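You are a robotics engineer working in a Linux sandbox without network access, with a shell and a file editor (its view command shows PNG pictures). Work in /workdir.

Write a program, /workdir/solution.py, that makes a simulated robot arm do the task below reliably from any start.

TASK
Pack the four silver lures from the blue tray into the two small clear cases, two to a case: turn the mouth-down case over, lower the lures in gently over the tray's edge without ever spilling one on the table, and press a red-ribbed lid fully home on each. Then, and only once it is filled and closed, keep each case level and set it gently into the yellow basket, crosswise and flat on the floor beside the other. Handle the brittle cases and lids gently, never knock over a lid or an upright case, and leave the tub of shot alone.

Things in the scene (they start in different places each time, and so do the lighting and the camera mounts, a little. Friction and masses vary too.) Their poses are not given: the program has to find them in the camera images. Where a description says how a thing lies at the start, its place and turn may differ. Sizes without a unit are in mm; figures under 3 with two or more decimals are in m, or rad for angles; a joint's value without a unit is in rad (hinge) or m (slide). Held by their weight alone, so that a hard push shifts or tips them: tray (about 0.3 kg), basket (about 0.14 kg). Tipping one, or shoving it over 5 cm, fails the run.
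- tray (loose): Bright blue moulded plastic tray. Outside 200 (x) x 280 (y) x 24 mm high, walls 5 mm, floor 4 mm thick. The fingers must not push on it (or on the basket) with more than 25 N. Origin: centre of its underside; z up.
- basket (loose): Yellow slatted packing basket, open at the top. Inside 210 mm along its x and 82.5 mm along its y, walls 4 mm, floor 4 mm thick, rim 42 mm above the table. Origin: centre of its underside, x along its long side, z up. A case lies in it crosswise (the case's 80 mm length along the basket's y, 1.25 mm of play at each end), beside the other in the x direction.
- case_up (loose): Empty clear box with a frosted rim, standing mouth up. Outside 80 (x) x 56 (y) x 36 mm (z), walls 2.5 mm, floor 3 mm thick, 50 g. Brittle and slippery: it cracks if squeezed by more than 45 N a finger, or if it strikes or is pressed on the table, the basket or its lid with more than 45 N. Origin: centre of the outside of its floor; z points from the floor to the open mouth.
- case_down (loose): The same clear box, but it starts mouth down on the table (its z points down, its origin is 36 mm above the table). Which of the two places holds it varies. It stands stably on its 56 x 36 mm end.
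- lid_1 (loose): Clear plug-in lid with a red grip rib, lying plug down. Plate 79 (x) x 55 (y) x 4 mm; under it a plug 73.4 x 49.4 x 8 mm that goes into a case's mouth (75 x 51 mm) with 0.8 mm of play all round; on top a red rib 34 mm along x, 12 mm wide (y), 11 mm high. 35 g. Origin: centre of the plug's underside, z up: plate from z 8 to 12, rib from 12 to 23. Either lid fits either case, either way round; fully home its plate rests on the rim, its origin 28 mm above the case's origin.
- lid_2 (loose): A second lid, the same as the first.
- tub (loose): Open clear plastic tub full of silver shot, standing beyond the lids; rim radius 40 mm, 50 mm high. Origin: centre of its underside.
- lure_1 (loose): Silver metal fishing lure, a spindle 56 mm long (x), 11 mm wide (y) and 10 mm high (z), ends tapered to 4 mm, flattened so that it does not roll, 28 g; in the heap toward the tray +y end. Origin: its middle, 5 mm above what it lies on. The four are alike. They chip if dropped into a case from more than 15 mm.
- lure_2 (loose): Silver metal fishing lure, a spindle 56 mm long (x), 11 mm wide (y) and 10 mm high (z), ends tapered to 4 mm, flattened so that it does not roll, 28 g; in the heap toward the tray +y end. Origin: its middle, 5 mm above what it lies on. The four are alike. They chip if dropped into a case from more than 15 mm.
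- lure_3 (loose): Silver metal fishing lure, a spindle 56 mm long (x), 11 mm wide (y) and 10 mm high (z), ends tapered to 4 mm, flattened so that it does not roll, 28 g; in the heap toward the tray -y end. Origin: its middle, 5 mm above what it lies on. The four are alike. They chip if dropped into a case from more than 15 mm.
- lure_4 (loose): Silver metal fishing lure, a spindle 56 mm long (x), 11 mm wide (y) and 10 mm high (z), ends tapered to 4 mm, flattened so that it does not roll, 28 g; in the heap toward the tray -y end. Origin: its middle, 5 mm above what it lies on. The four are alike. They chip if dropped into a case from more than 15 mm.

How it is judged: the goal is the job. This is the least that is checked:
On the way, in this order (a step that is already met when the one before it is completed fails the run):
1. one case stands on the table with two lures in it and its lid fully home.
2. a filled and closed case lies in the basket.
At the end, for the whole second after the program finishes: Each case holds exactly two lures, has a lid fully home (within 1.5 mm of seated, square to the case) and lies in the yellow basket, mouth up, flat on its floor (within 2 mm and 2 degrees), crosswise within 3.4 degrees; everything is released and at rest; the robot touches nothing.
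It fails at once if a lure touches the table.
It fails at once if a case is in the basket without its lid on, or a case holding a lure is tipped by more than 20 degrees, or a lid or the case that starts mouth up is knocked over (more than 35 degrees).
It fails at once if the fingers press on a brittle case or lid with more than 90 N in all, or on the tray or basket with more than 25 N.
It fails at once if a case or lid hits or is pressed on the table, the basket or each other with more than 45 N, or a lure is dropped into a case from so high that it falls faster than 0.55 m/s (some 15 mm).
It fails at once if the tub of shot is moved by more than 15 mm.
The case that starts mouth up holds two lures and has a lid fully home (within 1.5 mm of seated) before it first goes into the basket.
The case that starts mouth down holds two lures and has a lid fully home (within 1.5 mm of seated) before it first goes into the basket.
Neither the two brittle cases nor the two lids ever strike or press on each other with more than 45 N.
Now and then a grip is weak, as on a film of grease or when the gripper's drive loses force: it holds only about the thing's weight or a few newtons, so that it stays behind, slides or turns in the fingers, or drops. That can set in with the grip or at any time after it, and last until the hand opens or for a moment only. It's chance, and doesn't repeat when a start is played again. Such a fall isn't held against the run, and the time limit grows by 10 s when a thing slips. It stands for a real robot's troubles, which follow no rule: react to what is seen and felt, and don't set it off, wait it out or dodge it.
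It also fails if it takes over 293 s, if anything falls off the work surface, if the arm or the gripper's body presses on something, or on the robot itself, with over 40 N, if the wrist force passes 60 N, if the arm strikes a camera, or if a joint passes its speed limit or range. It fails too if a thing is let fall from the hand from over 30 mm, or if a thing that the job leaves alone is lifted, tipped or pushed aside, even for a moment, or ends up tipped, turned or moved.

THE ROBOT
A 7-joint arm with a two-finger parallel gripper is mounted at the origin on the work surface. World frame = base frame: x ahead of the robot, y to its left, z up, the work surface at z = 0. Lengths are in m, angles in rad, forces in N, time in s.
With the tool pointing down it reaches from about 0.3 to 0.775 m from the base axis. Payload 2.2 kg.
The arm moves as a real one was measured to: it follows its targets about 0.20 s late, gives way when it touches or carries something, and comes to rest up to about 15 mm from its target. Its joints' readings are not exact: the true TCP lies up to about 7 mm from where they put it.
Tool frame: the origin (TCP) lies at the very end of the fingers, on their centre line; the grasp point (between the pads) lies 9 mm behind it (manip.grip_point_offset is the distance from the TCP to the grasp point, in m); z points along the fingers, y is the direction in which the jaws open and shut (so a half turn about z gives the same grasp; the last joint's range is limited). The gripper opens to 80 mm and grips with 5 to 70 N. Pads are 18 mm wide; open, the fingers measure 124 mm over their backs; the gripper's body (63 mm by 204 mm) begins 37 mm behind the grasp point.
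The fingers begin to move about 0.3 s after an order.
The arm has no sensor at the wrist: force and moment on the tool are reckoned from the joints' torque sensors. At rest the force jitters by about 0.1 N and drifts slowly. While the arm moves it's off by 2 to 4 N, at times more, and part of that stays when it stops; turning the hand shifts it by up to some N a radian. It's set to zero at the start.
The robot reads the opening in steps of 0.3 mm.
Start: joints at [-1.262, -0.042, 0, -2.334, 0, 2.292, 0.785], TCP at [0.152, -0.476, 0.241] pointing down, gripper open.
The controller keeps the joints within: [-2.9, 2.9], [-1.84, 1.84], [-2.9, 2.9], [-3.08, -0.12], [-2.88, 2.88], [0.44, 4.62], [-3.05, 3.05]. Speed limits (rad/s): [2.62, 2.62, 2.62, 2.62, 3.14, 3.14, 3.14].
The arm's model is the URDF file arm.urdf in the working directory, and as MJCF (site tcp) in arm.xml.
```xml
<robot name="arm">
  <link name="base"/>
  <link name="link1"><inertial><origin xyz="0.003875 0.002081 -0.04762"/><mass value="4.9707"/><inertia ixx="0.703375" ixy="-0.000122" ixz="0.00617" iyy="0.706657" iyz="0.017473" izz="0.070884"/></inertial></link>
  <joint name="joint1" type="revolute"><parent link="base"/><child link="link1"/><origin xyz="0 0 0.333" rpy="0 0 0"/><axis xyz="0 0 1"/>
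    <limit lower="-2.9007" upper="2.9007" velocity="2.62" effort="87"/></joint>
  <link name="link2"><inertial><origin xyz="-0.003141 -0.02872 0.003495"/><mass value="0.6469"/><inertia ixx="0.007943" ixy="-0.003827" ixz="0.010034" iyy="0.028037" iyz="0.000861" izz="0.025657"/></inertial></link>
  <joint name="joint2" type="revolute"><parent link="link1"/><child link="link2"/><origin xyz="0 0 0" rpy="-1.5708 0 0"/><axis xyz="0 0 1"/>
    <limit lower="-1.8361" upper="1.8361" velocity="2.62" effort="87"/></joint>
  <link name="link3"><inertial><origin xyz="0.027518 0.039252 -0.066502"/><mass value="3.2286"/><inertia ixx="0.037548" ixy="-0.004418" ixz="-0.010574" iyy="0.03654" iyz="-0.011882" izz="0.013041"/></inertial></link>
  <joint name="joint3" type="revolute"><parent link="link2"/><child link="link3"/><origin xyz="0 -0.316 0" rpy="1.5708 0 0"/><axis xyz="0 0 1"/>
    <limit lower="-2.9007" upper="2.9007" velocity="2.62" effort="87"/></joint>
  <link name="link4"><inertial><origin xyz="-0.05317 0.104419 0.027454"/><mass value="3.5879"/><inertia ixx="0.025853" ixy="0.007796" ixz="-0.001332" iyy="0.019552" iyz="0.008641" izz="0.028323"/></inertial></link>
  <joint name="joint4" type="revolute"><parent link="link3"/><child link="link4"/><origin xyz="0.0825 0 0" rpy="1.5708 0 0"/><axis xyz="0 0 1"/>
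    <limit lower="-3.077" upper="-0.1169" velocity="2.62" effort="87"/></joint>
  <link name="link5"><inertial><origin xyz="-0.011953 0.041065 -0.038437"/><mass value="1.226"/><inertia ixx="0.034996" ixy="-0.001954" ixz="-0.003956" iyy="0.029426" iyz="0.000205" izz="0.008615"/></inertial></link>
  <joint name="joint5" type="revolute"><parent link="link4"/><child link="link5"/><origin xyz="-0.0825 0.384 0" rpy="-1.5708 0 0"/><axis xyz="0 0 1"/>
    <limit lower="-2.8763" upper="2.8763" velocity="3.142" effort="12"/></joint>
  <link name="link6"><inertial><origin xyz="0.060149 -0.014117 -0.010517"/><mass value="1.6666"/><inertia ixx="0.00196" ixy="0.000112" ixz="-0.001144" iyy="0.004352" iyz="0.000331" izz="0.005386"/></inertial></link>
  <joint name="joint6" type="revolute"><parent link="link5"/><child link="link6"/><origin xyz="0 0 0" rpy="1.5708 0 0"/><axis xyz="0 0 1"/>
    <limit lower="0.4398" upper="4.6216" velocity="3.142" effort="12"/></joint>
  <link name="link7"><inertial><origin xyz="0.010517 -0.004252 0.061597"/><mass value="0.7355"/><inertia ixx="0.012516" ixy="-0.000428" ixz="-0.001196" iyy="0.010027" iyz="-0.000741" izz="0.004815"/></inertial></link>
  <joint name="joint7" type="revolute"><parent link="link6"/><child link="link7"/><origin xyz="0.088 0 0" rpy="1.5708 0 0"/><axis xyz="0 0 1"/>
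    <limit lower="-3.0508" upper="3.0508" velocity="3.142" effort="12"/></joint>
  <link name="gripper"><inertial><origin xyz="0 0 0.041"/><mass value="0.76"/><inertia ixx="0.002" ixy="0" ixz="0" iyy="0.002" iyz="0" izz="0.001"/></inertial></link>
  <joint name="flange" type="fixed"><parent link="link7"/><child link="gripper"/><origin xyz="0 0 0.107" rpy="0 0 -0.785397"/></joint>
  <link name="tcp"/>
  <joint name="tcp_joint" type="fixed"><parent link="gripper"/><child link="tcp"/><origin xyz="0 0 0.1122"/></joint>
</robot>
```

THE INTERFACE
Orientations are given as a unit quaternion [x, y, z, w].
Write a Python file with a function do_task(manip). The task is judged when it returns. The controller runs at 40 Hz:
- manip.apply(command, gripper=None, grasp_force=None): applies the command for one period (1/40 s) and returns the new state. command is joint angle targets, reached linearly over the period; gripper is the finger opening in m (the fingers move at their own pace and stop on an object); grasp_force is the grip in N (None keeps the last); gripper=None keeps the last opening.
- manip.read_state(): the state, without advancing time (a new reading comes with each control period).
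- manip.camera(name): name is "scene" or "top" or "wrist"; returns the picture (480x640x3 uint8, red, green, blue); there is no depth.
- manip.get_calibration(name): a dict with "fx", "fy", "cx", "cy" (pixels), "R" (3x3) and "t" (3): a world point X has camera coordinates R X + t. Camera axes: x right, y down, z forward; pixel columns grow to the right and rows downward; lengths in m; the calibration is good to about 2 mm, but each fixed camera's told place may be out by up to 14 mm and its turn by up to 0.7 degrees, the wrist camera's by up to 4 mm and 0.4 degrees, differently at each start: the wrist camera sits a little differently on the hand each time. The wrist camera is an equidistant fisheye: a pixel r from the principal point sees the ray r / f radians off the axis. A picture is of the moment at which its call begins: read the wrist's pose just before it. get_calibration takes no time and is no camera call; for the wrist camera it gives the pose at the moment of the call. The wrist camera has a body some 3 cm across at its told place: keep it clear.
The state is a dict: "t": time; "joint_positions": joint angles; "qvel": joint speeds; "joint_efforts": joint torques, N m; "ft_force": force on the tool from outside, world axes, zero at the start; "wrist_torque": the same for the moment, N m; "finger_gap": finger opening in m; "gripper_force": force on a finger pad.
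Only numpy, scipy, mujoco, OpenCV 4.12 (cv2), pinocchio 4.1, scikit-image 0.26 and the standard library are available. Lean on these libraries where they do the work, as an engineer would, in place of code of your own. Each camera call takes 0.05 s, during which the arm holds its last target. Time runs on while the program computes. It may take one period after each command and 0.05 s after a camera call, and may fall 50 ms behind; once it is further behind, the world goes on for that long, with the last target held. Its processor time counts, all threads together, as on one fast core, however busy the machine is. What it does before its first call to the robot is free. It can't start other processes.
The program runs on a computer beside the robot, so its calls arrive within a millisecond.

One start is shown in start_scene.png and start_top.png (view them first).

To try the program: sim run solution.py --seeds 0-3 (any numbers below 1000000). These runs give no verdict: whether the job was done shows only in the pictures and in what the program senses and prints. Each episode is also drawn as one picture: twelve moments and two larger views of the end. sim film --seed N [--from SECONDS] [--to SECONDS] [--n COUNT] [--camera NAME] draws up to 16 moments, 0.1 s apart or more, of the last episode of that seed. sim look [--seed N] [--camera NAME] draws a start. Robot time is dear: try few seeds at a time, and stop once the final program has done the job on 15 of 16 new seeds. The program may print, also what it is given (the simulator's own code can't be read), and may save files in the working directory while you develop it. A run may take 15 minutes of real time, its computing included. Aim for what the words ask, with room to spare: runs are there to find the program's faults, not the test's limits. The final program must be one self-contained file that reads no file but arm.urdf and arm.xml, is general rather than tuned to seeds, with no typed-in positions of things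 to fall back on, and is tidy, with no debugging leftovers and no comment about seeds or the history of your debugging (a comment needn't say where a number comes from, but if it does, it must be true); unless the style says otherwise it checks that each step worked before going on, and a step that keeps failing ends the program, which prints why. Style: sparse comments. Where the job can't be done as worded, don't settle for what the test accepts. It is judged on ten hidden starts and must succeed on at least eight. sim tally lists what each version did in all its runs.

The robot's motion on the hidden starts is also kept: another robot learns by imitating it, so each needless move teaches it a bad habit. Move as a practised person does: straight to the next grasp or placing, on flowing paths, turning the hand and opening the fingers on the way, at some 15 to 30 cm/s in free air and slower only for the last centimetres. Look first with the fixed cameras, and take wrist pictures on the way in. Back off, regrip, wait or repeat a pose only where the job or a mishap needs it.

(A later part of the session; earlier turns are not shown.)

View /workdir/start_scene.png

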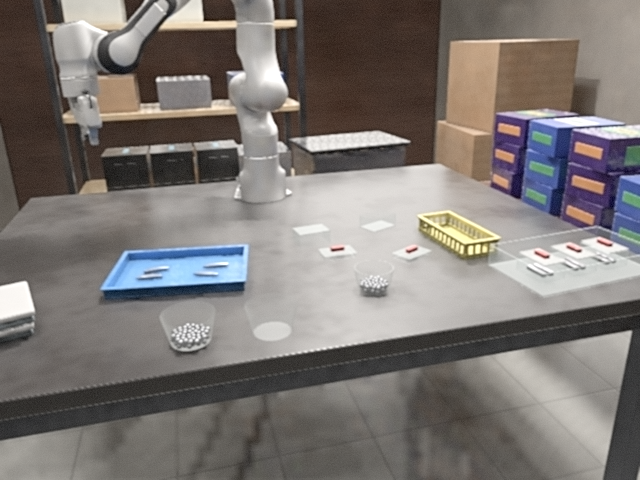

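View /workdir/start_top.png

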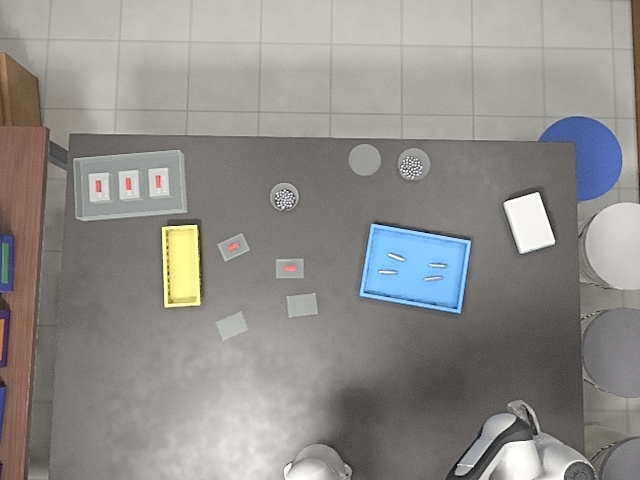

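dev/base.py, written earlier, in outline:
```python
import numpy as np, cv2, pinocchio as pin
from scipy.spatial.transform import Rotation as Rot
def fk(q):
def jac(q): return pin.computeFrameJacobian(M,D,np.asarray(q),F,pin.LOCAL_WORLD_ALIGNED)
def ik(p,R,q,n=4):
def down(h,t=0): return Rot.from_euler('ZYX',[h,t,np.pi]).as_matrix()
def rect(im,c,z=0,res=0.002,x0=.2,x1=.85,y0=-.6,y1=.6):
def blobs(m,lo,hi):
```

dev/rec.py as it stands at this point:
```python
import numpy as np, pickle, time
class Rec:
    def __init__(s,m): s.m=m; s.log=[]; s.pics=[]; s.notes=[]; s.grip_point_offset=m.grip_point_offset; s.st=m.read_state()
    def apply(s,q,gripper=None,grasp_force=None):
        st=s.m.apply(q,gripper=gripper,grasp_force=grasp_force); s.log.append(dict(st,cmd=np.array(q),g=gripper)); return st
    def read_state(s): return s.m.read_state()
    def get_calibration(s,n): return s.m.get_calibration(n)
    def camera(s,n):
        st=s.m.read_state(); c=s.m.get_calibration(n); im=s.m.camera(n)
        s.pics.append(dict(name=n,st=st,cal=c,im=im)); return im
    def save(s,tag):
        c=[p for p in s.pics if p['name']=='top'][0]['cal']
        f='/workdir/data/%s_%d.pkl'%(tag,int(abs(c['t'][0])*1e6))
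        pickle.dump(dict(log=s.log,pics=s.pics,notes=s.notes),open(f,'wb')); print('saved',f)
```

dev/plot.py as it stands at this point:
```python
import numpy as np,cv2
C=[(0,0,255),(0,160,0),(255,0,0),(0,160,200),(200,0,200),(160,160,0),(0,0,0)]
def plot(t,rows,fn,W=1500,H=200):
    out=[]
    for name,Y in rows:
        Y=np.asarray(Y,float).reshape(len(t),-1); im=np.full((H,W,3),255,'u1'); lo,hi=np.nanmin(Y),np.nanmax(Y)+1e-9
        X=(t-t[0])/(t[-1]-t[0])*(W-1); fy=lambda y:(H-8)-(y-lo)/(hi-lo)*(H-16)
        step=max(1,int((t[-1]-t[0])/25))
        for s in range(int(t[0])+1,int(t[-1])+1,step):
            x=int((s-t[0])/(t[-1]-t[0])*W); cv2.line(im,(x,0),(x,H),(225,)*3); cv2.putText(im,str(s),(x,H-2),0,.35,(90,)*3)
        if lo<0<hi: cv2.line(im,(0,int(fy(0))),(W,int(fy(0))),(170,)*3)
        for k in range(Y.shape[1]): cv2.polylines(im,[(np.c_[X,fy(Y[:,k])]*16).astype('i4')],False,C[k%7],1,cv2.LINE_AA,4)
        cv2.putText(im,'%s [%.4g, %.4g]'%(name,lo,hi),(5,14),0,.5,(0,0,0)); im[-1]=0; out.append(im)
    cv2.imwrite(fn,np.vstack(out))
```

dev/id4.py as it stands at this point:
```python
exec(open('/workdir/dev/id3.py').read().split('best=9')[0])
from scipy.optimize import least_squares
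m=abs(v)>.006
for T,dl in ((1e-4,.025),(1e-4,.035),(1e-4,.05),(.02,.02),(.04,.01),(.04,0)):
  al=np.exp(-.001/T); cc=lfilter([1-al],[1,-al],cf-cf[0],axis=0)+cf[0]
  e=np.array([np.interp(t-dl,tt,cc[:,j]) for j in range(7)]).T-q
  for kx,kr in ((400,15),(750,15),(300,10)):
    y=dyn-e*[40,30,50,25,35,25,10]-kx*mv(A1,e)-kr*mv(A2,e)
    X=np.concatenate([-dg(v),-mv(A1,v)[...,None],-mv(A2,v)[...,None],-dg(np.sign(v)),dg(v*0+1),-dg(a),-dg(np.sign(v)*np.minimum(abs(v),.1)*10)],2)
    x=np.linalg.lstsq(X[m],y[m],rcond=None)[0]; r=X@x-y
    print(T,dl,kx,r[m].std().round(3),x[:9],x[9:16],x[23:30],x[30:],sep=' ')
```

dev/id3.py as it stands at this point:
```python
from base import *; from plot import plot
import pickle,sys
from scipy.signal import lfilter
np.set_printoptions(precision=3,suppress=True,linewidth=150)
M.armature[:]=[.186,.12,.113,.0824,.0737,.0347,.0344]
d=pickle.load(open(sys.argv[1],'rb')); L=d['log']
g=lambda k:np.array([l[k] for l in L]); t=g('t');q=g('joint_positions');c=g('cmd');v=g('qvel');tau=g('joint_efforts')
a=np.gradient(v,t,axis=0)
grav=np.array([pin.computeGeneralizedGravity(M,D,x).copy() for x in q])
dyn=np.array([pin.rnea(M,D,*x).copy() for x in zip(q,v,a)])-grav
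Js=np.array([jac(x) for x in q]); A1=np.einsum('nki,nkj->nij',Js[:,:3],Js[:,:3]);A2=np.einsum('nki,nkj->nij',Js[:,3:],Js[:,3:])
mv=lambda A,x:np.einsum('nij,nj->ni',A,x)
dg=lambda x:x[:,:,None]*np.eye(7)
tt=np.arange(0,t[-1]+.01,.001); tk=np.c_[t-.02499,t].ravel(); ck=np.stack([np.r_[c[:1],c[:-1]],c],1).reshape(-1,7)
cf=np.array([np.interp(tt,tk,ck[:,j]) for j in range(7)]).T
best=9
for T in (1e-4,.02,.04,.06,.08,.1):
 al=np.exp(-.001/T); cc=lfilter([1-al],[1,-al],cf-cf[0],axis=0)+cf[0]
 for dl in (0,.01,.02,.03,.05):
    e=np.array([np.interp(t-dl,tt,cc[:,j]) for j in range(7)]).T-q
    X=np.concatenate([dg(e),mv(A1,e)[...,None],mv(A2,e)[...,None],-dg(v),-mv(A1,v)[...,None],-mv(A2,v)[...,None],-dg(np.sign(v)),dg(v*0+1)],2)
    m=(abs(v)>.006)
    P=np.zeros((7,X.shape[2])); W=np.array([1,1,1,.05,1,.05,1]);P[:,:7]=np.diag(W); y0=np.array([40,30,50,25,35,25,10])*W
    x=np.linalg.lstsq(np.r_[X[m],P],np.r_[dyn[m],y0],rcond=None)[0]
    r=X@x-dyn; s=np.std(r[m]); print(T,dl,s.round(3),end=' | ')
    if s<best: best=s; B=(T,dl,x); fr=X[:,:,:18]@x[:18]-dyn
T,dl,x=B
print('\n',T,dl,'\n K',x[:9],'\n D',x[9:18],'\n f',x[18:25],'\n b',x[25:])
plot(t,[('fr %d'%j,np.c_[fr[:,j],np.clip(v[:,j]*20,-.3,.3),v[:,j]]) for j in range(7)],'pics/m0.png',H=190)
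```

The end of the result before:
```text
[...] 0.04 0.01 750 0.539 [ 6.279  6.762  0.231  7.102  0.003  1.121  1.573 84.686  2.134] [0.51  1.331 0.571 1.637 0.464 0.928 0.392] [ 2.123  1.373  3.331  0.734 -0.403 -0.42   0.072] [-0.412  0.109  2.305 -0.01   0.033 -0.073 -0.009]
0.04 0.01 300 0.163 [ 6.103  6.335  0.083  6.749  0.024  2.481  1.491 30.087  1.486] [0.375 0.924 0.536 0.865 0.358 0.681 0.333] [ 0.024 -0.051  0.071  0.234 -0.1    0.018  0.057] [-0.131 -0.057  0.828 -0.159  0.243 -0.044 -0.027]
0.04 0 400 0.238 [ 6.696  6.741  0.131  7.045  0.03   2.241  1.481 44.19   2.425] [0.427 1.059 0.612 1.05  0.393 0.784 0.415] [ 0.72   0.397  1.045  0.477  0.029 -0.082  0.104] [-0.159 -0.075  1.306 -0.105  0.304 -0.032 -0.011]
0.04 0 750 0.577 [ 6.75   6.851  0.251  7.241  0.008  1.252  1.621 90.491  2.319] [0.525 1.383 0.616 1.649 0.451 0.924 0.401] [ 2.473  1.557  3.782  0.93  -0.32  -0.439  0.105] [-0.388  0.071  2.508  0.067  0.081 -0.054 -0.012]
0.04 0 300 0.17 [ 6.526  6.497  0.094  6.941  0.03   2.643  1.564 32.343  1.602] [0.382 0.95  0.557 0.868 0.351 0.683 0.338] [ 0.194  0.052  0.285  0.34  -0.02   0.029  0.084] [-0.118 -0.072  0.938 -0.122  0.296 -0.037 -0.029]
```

```bash
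cd /workdir; cat > dev/ex2.py <<'E'
import sys; sys.path.insert(0,'/workdir/dev')
from base import *; from rec import Rec
def do_task(m):
    m=Rec(m); m.camera('top')
    q0=m.read_state()['joint_positions'].copy(); q1=ik(np.array([.5,0,.33]),down(1.4),np.array([0,0,0,-2.,0,2,-.6]),20)
    rng=np.random.default_rng(0); f=rng.uniform(.7,1.4,(3,7))*np.array([[.13],[.4],[1.1]]); ph=rng.uniform(0,6.3,(3,7))
    A=np.array([[.1],[.04],[.015]])*np.array([1,.8,1,1,2,2,2])
    for i in range(40*22):
        t=i/40; u=min(1,t/2.5); s=u*u*(3-2*u); env=s*(1 if t<15 else .3+.7*np.exp(-(t-15)*2))
        m.apply(q0+(q1-q0)*s+env*(A*np.sin(6.283*f*t+ph)).sum(0))
    m.save('ex2')
E
sim run dev/ex2.py --seeds 1; f=$(ls data/ex2*); sed -i 's/W=np.array(\[1,1,1,.05,1,.05,1\])/W=np.ones(7)*.05/' dev/id3.py; python3 dev/id3.py $f; sed -i 's/np.c_\[fr\[:,j\],.*v\[:,j\]\])/np.c_[fr[:,j],v[:,j]])/' dev/id3.py
```

View /workdir/pics/m0.png

```text
seed 1: ran (23.35 s)
  peaks (forces smoothed over 0.04 s; joint_speed as a share of its limit): {'wrist_N': 2.18, 'joint_speed': 0.32}
  printed:
    saved /workdir/data/ex2_50764.pkl
seed 1 drawn, picture: /workdir/pics/film_15_1.png
1 run
0.0001 0 0.314 | 0.0001 0.01 0.296 | 0.0001 0.02 0.275 | 0.0001 0.03 0.257 | 0.0001 0.05 0.227 | 0.02 0 0.281 | 0.02 0.01 0.262 | 0.02 0.02 0.245 | 0.02 0.03 0.232 | 0.02 0.05 0.233 | 0.04 0 0.256 | 0.04 0.01 0.241 | 0.04 0.02 0.231 | 0.04 0.03 0.231 | 0.04 0.05 0.279 | 0.06 0 0.241 | 0.06 0.01 0.234 | 0.06 0.02 0.236 | 0.06 0.03 0.254 | 0.06 0.05 0.337 | 0.08 0 0.235 | 0.08 0.01 0.239 | 0.08 0.02 0.256 | 0.08 0.03 0.287 | 0.08 0.05 0.385 | 0.1 0 0.24 | 0.1 0.01 0.256 | 0.1 0.02 0.284 | 0.1 0.03 0.323 | 0.1 0.05 0.422 | 
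 0.0001 0.05 
 K [ 41.25   33.986  42.464  22.786  37.566  23.643   5.894 302.953   8.2  ] 
 D [ 6.147  8.015  4.787  4.832  4.892  3.166  0.983 31.285  1.147] 
 f [0.509 0.702 0.571 0.733 0.924 0.57  0.215] 
 b [-0.05   0.869  0.011 -0.524 -0.05  -0.037  0.02 ]
```

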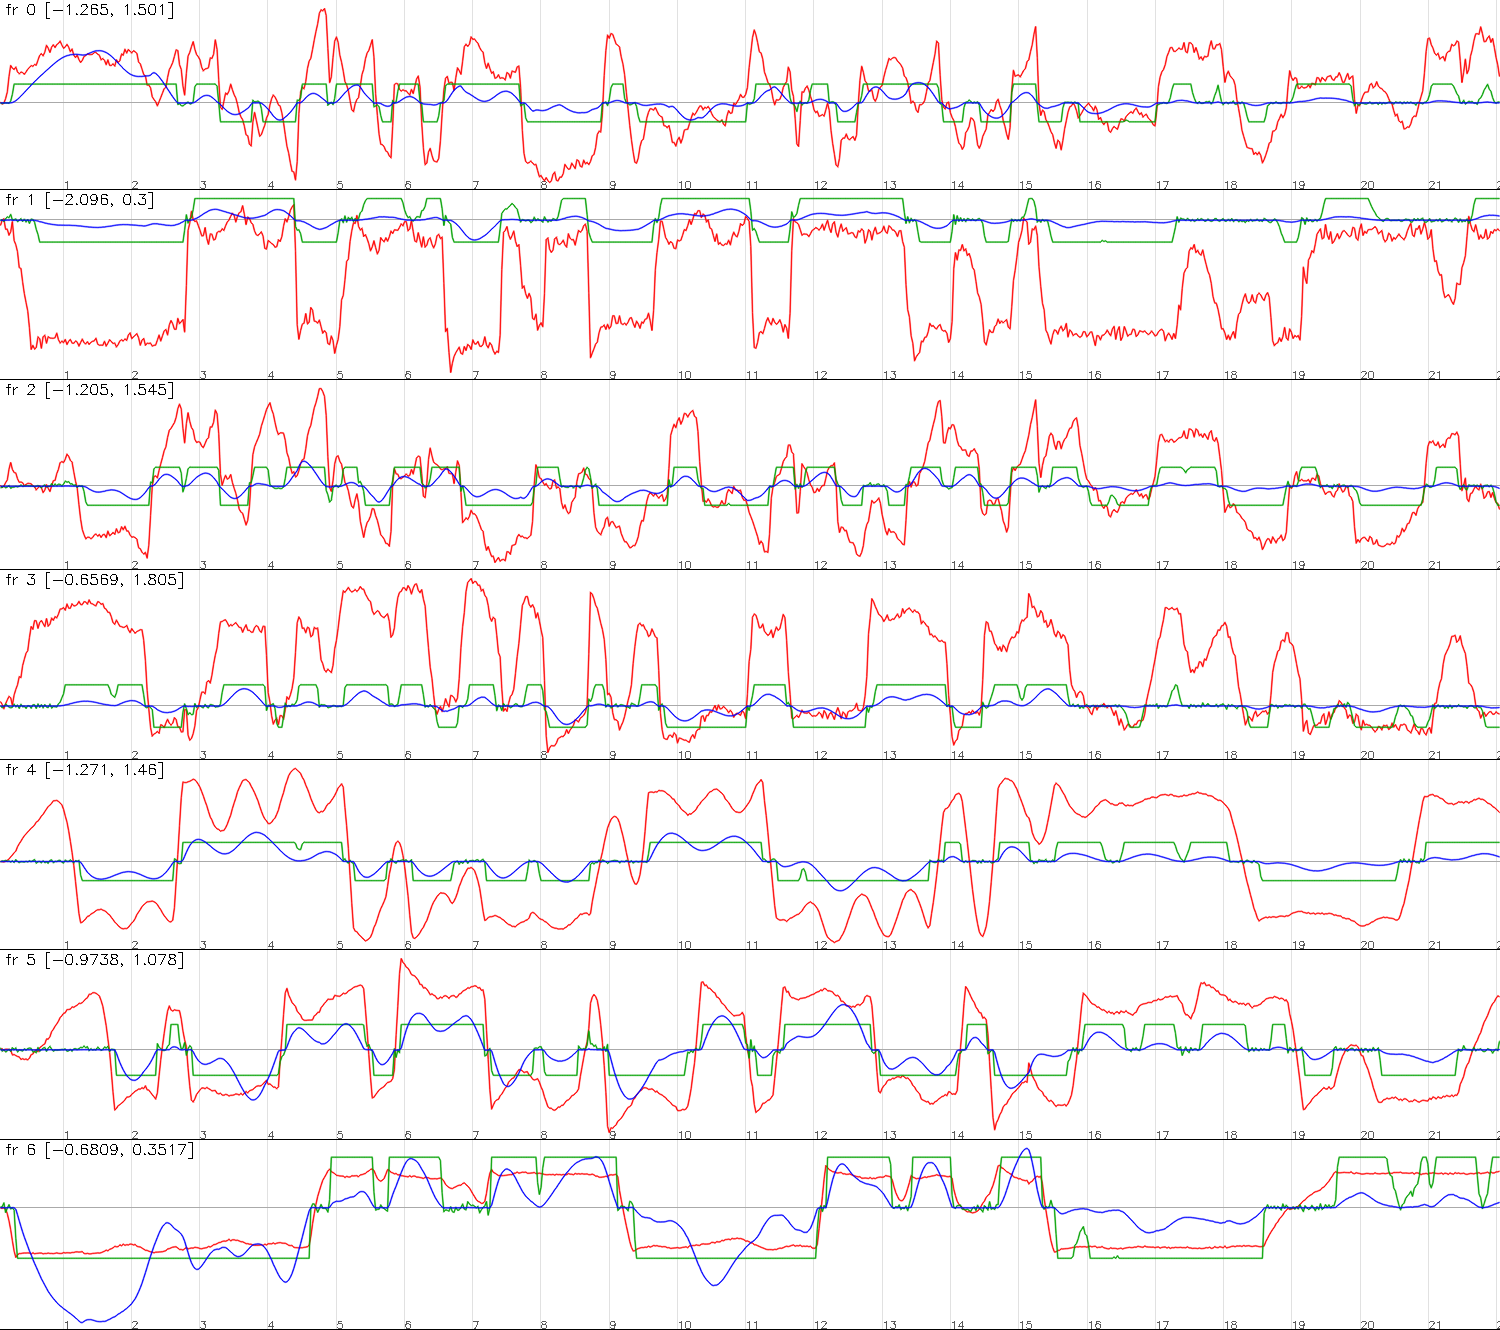

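```bash
cd /workdir; f=$(ls data/ex2*); for off in 0.08 0.1122 0.14; do sed "s/^Js=np.array(\[jac(x) for x in q\]);/Js=np.array([jac(x) for x in q]); zz=np.array([fk(x)[1][:,2] for x in q]); Js[:,:3]+=np.cross(Js[:,3:],-$off*zz[:,:,None],axis=1);/" dev/id3.py > dev/id5.py; python3 dev/id5.py $f | cut -c1-400; done;  sed -i 's/-0.14\*/-0.1122*/' dev/id5.py; python3 dev/id5.py data/ex1_19073.pkl
```

```text
0.0001 0 0.261 | 0.0001 0.01 0.237 | 0.0001 0.02 0.208 | 0.0001 0.03 0.177 | 0.0001 0.05 0.113 | 0.02 0 0.215 | 0.02 0.01 0.185 | 0.02 0.02 0.154 | 0.02 0.03 0.122 | 0.02 0.05 0.088 | 0.04 0 0.172 | 0.04 0.01 0.141 | 0.04 0.02 0.11 | 0.04 0.03 0.09 | 0.04 0.05 0.142 | 0.06 0 0.136 | 0.06 0.01 0.108 | 0.06 0.02 0.093 | 0.06 0.03 0.109 | 0.06 0.05 0.218 | 0.08 0 0.111 | 0.08 0.01 0.101 | 0.08 0.02 0
 0.02 0.05 
 K [ 42.468  32.23   47.49   27.371  43.449  27.266   8.898 412.033  14.803] 
 D [ 5.545  8.581  5.953  6.086  4.649  2.84   1.195 36.369  1.853] 
 f [0.705 0.875 0.634 0.889 1.05  0.637 0.365] 
 b [-0.041  1.122  0.007 -0.702 -0.032 -0.069  0.03 ]
0.0001 0 0.254 | 0.0001 0.01 0.229 | 0.0001 0.02 0.199 | 0.0001 0.03 0.167 | 0.0001 0.05 0.096 | 0.02 0 0.206 | 0.02 0.01 0.175 | 0.02 0.02 0.142 | 0.02 0.03 0.107 | 0.02 0.05 0.061 | 0.04 0 0.161 | 0.04 0.01 0.127 | 0.04 0.02 0.092 | 0.04 0.03 0.065 | 0.04 0.05 0.122 | 0.06 0 0.122 | 0.06 0.01 0.088 | 0.06 0.02 0.068 | 0.06 0.03 0.085 | 0.06 0.05 0.203 | 0.08 0 0.091 | 0.08 0.01 0.076 | 0.08 0.02
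 0.02 0.05 
 K [ 40.435  27.776  49.127  27.794  35.545  23.531   9.918 412.983  16.684] 
 D [ 5.364  7.961  6.281  6.14   3.664  2.301  1.256 36.31   2.133] 
 f [0.72  0.879 0.639 0.88  0.908 0.582 0.415] 
 b [-0.031  1.113  0.014 -0.708 -0.025 -0.091  0.032]
0.0001 0 0.256 | 0.0001 0.01 0.232 | 0.0001 0.02 0.203 | 0.0001 0.03 0.173 | 0.0001 0.05 0.111 | 0.02 0 0.21 | 0.02 0.01 0.181 | 0.02 0.02 0.151 | 0.02 0.03 0.121 | 0.02 0.05 0.091 | 0.04 0 0.169 | 0.04 0.01 0.139 | 0.04 0.02 0.11 | 0.04 0.03 0.092 | 0.04 0.05 0.144 | 0.06 0 0.134 | 0.06 0.01 0.108 | 0.06 0.02 0.095 | 0.06 0.03 0.111 | 0.06 0.05 0.218 | 0.08 0 0.109 | 0.08 0.01 0.099 | 0.08 0.02 0
 0.02 0.05 
 K [ 39.572  23.45   50.807  28.503  28.053  20.054  10.721 406.417  18.181] 
 D [ 5.291  7.239  6.518  6.13   2.771  1.827  1.321 35.81   2.346] 
 f [0.73  0.871 0.64  0.862 0.78  0.54  0.453] 
 b [-0.02   1.089  0.025 -0.705 -0.02  -0.113  0.034]
0.0001 0 0.16 | 0.0001 0.01 0.146 | 0.0001 0.02 0.131 | 0.0001 0.03 0.117 | 0.0001 0.05 0.094 | 0.02 0 0.134 | 0.02 0.01 0.12 | 0.02 0.02 0.106 | 0.02 0.03 0.096 | 0.02 0.05 0.101 | 0.04 0 0.112 | 0.04 0.01 0.101 | 0.04 0.02 0.094 | 0.04 0.03 0.097 | 0.04 0.05 0.139 | 0.06 0 0.1 | 0.06 0.01 0.097 | 0.06 0.02 0.104 | 0.06 0.03 0.122 | 0.06 0.05 0.184 | 0.08 0 0.102 | 0.08 0.01 0.111 | 0.08 0.02 0.129 | 0.08 0.03 0.156 | 0.08 0.05 0.225 | 0.1 0 0.12 | 0.1 0.01 0.137 | 0.1 0.02 0.162 | 0.1 0.03 0.191 | 0.1 0.05 0.259 | 
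 0.0001 0.05 
 K [ 41.662  23.833  45.05   18.1    34.956  19.253   5.739 339.533  16.654] 
 D [ 6.092  6.042  6.917  4.886  5.135  2.205  0.773 34.665  2.474] 
 f [0.431 0.995 0.536 0.586 0.431 0.519 0.363] 
 b [-0.431  0.955 -0.046 -0.455  0.431 -0.102  0.028]
```

```bash
cd /workdir; python3 - <<'E'
import pickle,cv2,numpy as np
d=pickle.load(open('data/ex1_19073.pkl','rb'))
w=[p['im'] for p in d['pics'] if p['name']=='wrist']
z=lambda im:cv2.resize(np.clip((im.astype('f4')-60)*2,0,255).astype('u1'),None,fx=3.4,fy=3.4,interpolation=cv2.INTER_CUBIC)
cv2.imwrite('pics/m0.png',np.vstack([np.hstack([z(w[4][200:430,290:490]),z(w[6][200:430,290:490])]),np.hstack([z(w[8][190:390,290:490]),z(w[2][240:440,290:490])])])[...,::-1])
E
```

View /workdir/pics/m0.png

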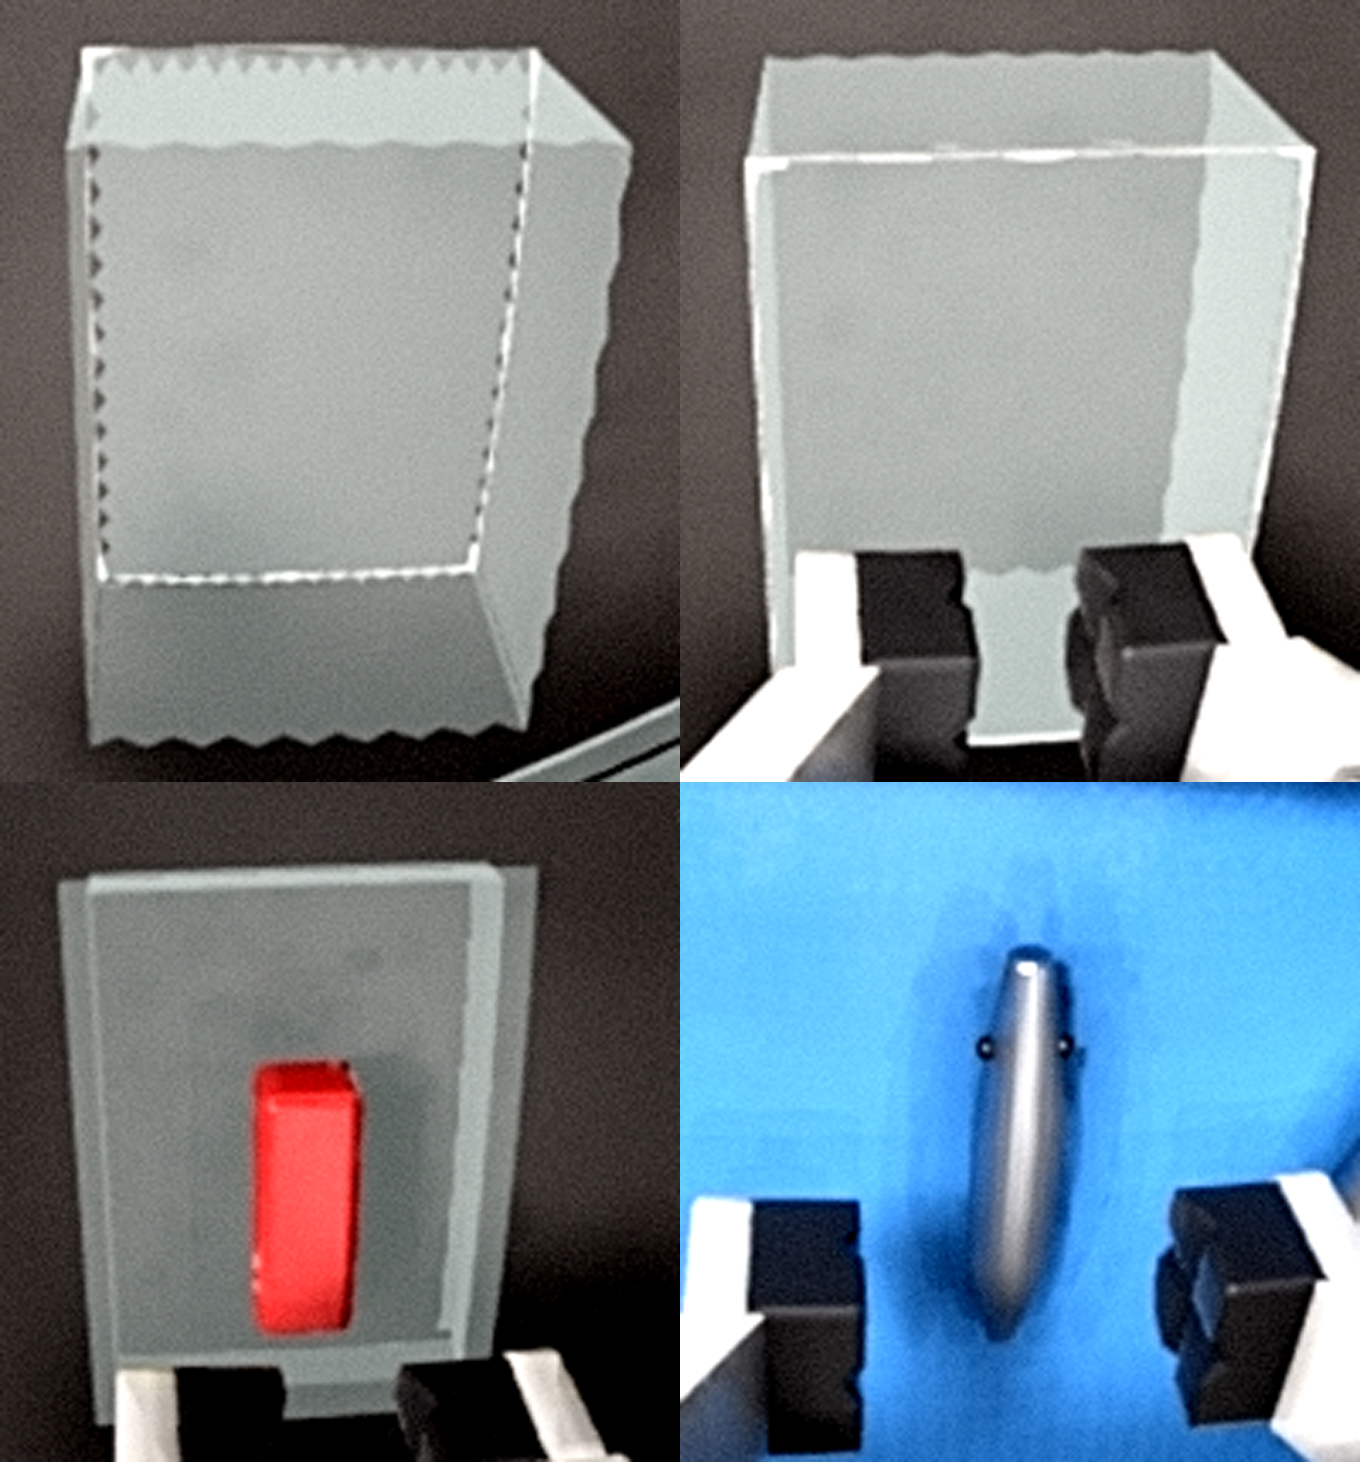

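```bash
cd /workdir; cat > dev/fake.py <<'E'
import numpy as np, mujoco
class Fake:
    grip_point_offset=.0088
    def __init__(s,fs=1.,dl=.06,seed=0):
        s.m=m=mujoco.MjModel.from_xml_path('/workdir/arm.xml'); m.opt.timestep=.001; m.opt.gravity[:]=0
        r=np.random.default_rng(seed); s.r=r
        m.dof_frictionloss[:]=np.array([.72,.88,.64,.88,.9,.58,.41])*fs*r.uniform(.92,1.08,7); m.opt.noslip_iterations=3
        m.dof_damping[:]=[5.3,8,6.2,6,3.6,2.4,1.25]; m.opt.integrator=3
        s.d=mujoco.MjData(m); s.d.qpos[:]=[-1.262,-.04,0,-2.334,0,2.292,.785]; s.buf=[s.d.qpos.copy()]*int(dl*1000); s.c=s.d.qpos.copy(); s.load=2.; s.log=[]
        mujoco.mj_forward(m,s.d); s.b=m.body('gripper').id; s.upd()
    def upd(s): s.st=dict(t=s.d.time,joint_positions=s.d.qpos+s.r.normal(0,1e-5,7),qvel=s.d.qvel+s.r.normal(0,1e-3,7),ft_force=np.zeros(3),finger_gap=.08,gripper_force=0.)
    def read_state(s): return s.st
    def apply(s,q,gripper=None,grasp_force=None):
        Jp,Jr=np.zeros((3,7)),np.zeros((3,7)); d=s.d
        for i in range(25):
            s.buf.append(s.c+(q-s.c)*(i+1)/25); e=s.buf.pop(0)-d.qpos
            mujoco.mj_jacBody(s.m,d,Jp,Jr,s.b)
            d.qfrc_applied[:]=e*[40,30,50,25,35,25,10]+Jp.T@(400*Jp@e-37*Jp@d.qvel-[0,0,s.load])+Jr.T@(15*Jr@e-2*Jr@d.qvel)
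            mujoco.mj_step(s.m,d)
        s.c=np.array(q); s.upd(); s.log.append(dict(s.st,cmd=s.c)); return s.st
    def camera(s,n): s.apply(s.c); s.apply(s.c)
E
cat > part_arm.py <<'E'
"""Packs four lures into two clear cases, closes them and sets them in the basket."""
from collections import deque
from dataclasses import dataclass
from itertools import product

import cv2
import numpy as np
import pinocchio as pin
from scipy.spatial.transform import Rotation

cv2.setNumThreads(1)
MM = 1e-3
DT = 1 / 40
EX, EY, EZ = np.eye(3)


class Failure(Exception):
    pass


def wrap(angle, period=2 * np.pi):
    return (angle + period / 2) % period - period / 2


def turn(yaw, pitch=0.0):
    return pin.rpy.rpyToMatrix(0.0, float(pitch), float(yaw))


def hand_rotation(yaw, lean):
    """Fingers down, camera toward `yaw`; a positive lean tips the wrist to the camera's side."""
    return turn(yaw, lean) * [1, -1, -1]


def along(yaw):
    return np.array([np.cos(yaw), np.sin(yaw), 0.0])


# ------------------------------------------------------------------ arm

@dataclass
class Stroke:
    """One smooth displacement of (x, y, z, yaw, lean). Overlapping strokes add up to a path."""
    delta: np.ndarray
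    start: float
    span: float
    ramp: float

    @property
    def end(self):
        return self.start + self.span

    def share(self, t):
        t = min(max(t - self.start, 0.0), self.span)
        edge = min(t, self.span - t)
        if edge < self.ramp:
            s = (edge - self.ramp / np.pi * np.sin(np.pi * edge / self.ramp)) / 2
        else:
            s = edge - self.ramp / 2
        s /= self.span - self.ramp
        return s if t < self.span / 2 else 1 - s


class Arm:
    """Follows the strokes, making up for the lag, sag and dry friction of the soft joints."""
    JOINT_K = np.array([40, 30, 50, 25, 35, 25, 10.0])
    JOINT_D = np.array([5.3, 8, 6.2, 6, 3.6, 2.4, 1.25])
    FLANGE_K = np.array([400, 400, 400, 15, 15, 15.0])
    FLANGE_D = np.array([37, 37, 37, 2, 2, 2.0])
    FRICTION = np.array([0.72, 0.88, 0.64, 0.88, 0.9, 0.58, 0.41])
    ARMATURE = np.array([0.186, 0.12, 0.113, 0.0824, 0.0737, 0.0347, 0.0344])
    LOW = np.array([-2.9, -1.84, -2.9, -3.08, -2.88, 0.44, -3.05]) + 0.03
    HIGH = np.array([2.9, 1.84, 2.9, -0.12, 2.88, 4.62, 3.05]) - 0.03
    SAG = 2.0
    DELAY = 0.06
    KP, KD, KI, FC, E0, V0, IMAX = 1.0, 0.3, 4.0, 0.8, 0.0006, 0.004, 0.5

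    def __init__(self, manip):
        self.manip = manip
        self.model = pin.buildModelFromUrdf("arm.urdf")
        self.data = self.model.createData()
        self.tcp, self.flange = self.model.getFrameId("tcp"), self.model.getFrameId("gripper")
        self.state = manip.read_state()
        self.q = np.array(self.state["joint_positions"])
        self.speed = np.zeros(7)
        self.past = deque([(self.now, self.q, self.speed)], maxlen=8)
        self.integral = np.zeros(7)
        self.base = self.pose()
        self.strokes = []
        self.clock = self.now
        self.opening, self.squeeze = 0.08, 20.0
        self.yielding = False

    @property
    def now(self):
        return self.state["t"]

    @property
    def gap(self):
        return self.state["finger_gap"]

    @property
    def goal(self):
        return self.base + sum(s.delta for s in self.strokes)

    @property
    def end(self):
        return max([self.clock] + [s.end for s in self.strokes])

    def frame(self, q=None):
        q = self.state["joint_positions"] if q is None else q
        pin.framesForwardKinematics(self.model, self.data, np.asarray(q))
        placement = self.data.oMf[self.tcp]
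        return placement.translation.copy(), placement.rotation.copy()

    def pose(self, q=None):
        p, R = self.frame(q)
        yaw = np.arctan2(R[0, 1], -R[1, 1])
        return np.r_[p, yaw, np.arctan2(-R[:, 2] @ along(yaw), -R[2, 2])]

    def jacobian(self, q, frame):
        return pin.computeFrameJacobian(self.model, self.data, q, frame, pin.LOCAL_WORLD_ALIGNED)

    def solve(self, pose, q, relax):
        target = hand_rotation(*pose[3:])
        drift = -relax * q * (np.arange(7) == 2)
        for _ in range(3):
            p, R = self.frame(q)
            J = self.jacobian(q, self.tcp)
            error = np.r_[pose[:3] - p, pin.log3(target @ R.T)] - J @ drift
            q = q + drift + J.T @ np.linalg.solve(J @ J.T + 1e-5 * np.eye(6), error)
            drift = np.zeros(7)
        return np.clip(q, self.LOW, self.HIGH)

    def reference(self, t):
        return self.base + sum(s.delta * s.share(t) for s in self.strokes)

    def add(self, delta, start=None, speed=0.27, spin=1.3, span=0.0, ramp=0.4):
        delta = np.r_[delta, np.zeros(5 - len(delta))]
        cruise = max(np.linalg.norm(delta[:3]) / speed, np.linalg.norm(delta[3:]) / spin)
        ramp = min(ramp, max(0.2, np.sqrt(cruise * ramp)))
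        span = max(span, cruise + ramp, 2 * ramp)
        start = self.clock if start is None else max(start, self.clock)
        self.strokes.append(Stroke(delta, start, span, max(ramp, min(span - cruise, span / 2))))
        return self.strokes[-1]

    def halt(self, coast=0.0):
        """Drops the rest of the path, braking over `coast` seconds."""
        here = self.reference(self.clock)
        velocity = (here - self.reference(self.clock - DT)) / DT
        self.base, self.strokes = here, []
        if coast:
            self.base = here - velocity * coast / 2
            self.strokes = [Stroke(velocity * coast, self.clock - coast, 2 * coast, coast)]

    def grip(self, opening, squeeze=None):
        self.opening, self.squeeze = opening, squeeze or self.squeeze

    def tick(self):
        self.state = self.manip.read_state()
        late = self.now - self.clock
        if late > 3.5 * DT:
            for s in self.strokes:
                s.start += late
        self.clock = t = self.now + DT
        pose, after = self.reference(t), self.reference(t + DT)
        before = self.reference(t - DT)
        relax = min(0.03, 3 * np.linalg.norm(after[:2] - pose[:2]))
        self.q = q = self.solve(pose, self.q, relax)
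        ahead, behind = self.solve(after, q, relax), self.solve(before, q, -relax)
        self.speed = (ahead - behind) / (2 * DT)
        accel = (ahead + behind - 2 * q) / DT ** 2
        self.past.append((t, q, self.speed))
        times, qs, speeds = map(np.array, zip(*self.past))
        due = np.interp(self.now - self.DELAY, times, np.arange(len(times)))
        weights = np.maximum(0, 1 - abs(np.arange(len(times)) - due))
        error = weights @ qs - self.state["joint_positions"]
        slip = weights @ speeds - self.state["qvel"]
        self.lag = self.frame(weights @ qs)[0] - self.frame()[0]

        J = self.jacobian(q, self.flange)
        K = np.diag(self.JOINT_K) + J.T * self.FLANGE_K @ J
        D = np.diag(self.JOINT_D) + J.T * self.FLANGE_D @ J
        inertia = pin.crba(self.model, self.data, q) + np.diag(self.ARMATURE)
        heading = np.clip(self.speed / self.V0 + error / self.E0, -1, 1)
        if not self.yielding:
            self.integral += self.KI * DT * K @ np.clip(error, -0.004, 0.004)
            self.integral = np.clip(self.integral, -self.IMAX, self.IMAX)
        torque = (inertia @ accel + D @ (self.speed + self.KD * slip) + self.SAG * J[2]
                  + self.FC * self.FRICTION * heading + self.integral)
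        command = q + self.KP * error + np.linalg.solve(K, torque)
        self.state = self.manip.apply(np.clip(command, self.LOW, self.HIGH),
                                      gripper=self.opening, grasp_force=self.squeeze)
        for s in [s for s in self.strokes if s.end < t - DT]:
            self.base = self.base + s.delta
        self.strokes = [s for s in self.strokes if s.end >= t - DT]
E
cat > dev/tune.py <<'E'
import sys; sys.path.insert(0,'/workdir')
from part_arm import *; from fake import Fake; from plot import plot
def run(fs,P,pl=False,seed=0):
    m=Fake(fs,seed=seed); m.load=2.5; a=Arm(m); a.__dict__.update(P); E=[];T=[];fin=[];C=[]
    def until(t):
        while a.now<t:
            a.tick(); E.append(a.lag*1e3);T.append(a.now);C.append(m.c-a.q)
    r=np.random.default_rng(seed); desc=[]
    for g in ([.5,-.2,.1,1.3,0],[.62,.08,.1,1.8,0],[.45,-.25,.1,1.2,0],[.5,.4,.1,1.6,0]):
        s=a.add(np.array(g)-a.goal); a.add([0,0,-.05],start=s.end-.4,speed=.12); until(a.end-.3); m.camera(0); a.add(r.normal(0,.002,2)); until(a.end+.25); fin.append(np.linalg.norm(E[-1]))
        n=len(E); a.add([0,0,-.02],speed=.03); until(a.end+.5); desc.append(np.abs(np.array(E[n:])).max(0)); a.add([0,0,.07]); until(a.end-.2)
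    if pl: plot(np.array(T),[('e',np.array(E)),('e',np.clip(E,-1,1)),('c',np.array(C))],'pics/m0.png',H=300)
    return np.r_[np.abs(E).max(),np.mean(fin),np.max(desc,0),np.abs(np.diff(C,2,axis=0)).mean()*1e3]
np.set_printoptions(precision=2,suppress=True,linewidth=200)
for P in ({},{'KP':2},{'KP':2,'KD':.6},{'KP':3,'KD':.6},{'KD':0},{'KI':2},{'KI':8},{'FC':.65},{'FC':.95},{'E0':.0003},{'E0':.0012},{'V0':.002},{'V0':.01}):
    print(P,*[run(f,P) for f in (.8,1,1.2)])
run(1,{},True)
E
python3 dev/tune.py
```

View /workdir/pics/m0.png

```text
{} [0.89 0.15 0.31 0.33 0.13 1.03] [1.45 0.32 0.55 0.62 0.16 0.98] [2.87 0.43 0.65 0.38 0.22 0.97]
{'KP': 2} [651.61 190.35 475.76 594.37 527.88  41.22] [511.98 173.95 256.93 356.56 475.03  28.19] [462.12  75.6  283.26 418.69 126.42  12.77]
{'KP': 2, 'KD': 0.6} [1.49 0.69 1.01 1.44 0.65 1.38] [2.32 0.88 1.31 1.9  0.64 1.32] [3.65 1.17 2.1  2.06 0.8  1.39]
{'KP': 3, 'KD': 0.6} [1296.31  614.74 1157.85 1296.31  975.32  463.3 ] [1178.19  315.98 1021.26 1178.19  977.44  455.91] [1248.98  467.95 1248.98 1058.9   775.87  459.04]
{'KD': 0} [1.01 0.22 0.44 0.43 0.3  1.  ] [1.74 0.38 0.85 0.49 0.45 0.97] [3.3  0.53 0.56 0.5  0.57 0.96]
{'KI': 2} [0.84 0.18 0.26 0.17 0.11 1.03] [1.37 0.35 0.55 0.42 0.24 0.92] [2.79 0.5  0.85 0.37 0.36 0.91]
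{'KI': 8} [1.13 0.31 0.64 0.87 0.5  1.06] [1.8  0.32 0.88 0.86 0.64 1.05] [2.96 0.33 0.94 0.42 0.81 1.06]
{'FC': 0.65} [1.18 0.31 0.41 0.55 0.15 0.85] [2.55 0.35 0.45 0.39 0.19 0.83] [3.82 0.78 1.11 0.41 0.32 0.83]
{'FC': 0.95} [1.27 0.43 0.78 0.62 0.56 1.72] [1.   0.21 0.26 0.35 0.21 1.14] [1.79 0.36 0.67 0.52 0.32 1.14]
{'E0': 0.0003} [0.89 0.11 0.24 0.21 0.11 1.14] [1.45 0.3  0.43 0.64 0.2  1.07] [2.86 0.37 0.59 0.31 0.23 1.05]
{'E0': 0.0012} [0.89 0.39 0.4  0.63 0.3  0.97] [1.46 0.4  0.67 0.63 0.17 0.97] [2.91 0.54 0.62 0.54 0.22 0.95]
{'V0': 0.002} [0.89 0.15 0.3  0.28 0.12 1.13] [1.42 0.33 0.48 0.58 0.18 1.11] [2.86 0.42 0.64 0.36 0.21 1.1 ]
{'V0': 0.01} [0.89 0.12 0.38 0.44 0.3  0.95] [1.39 0.38 0.53 0.71 0.42 0.9 ] [2.77 0.41 0.57 0.49 0.26 0.91]
```

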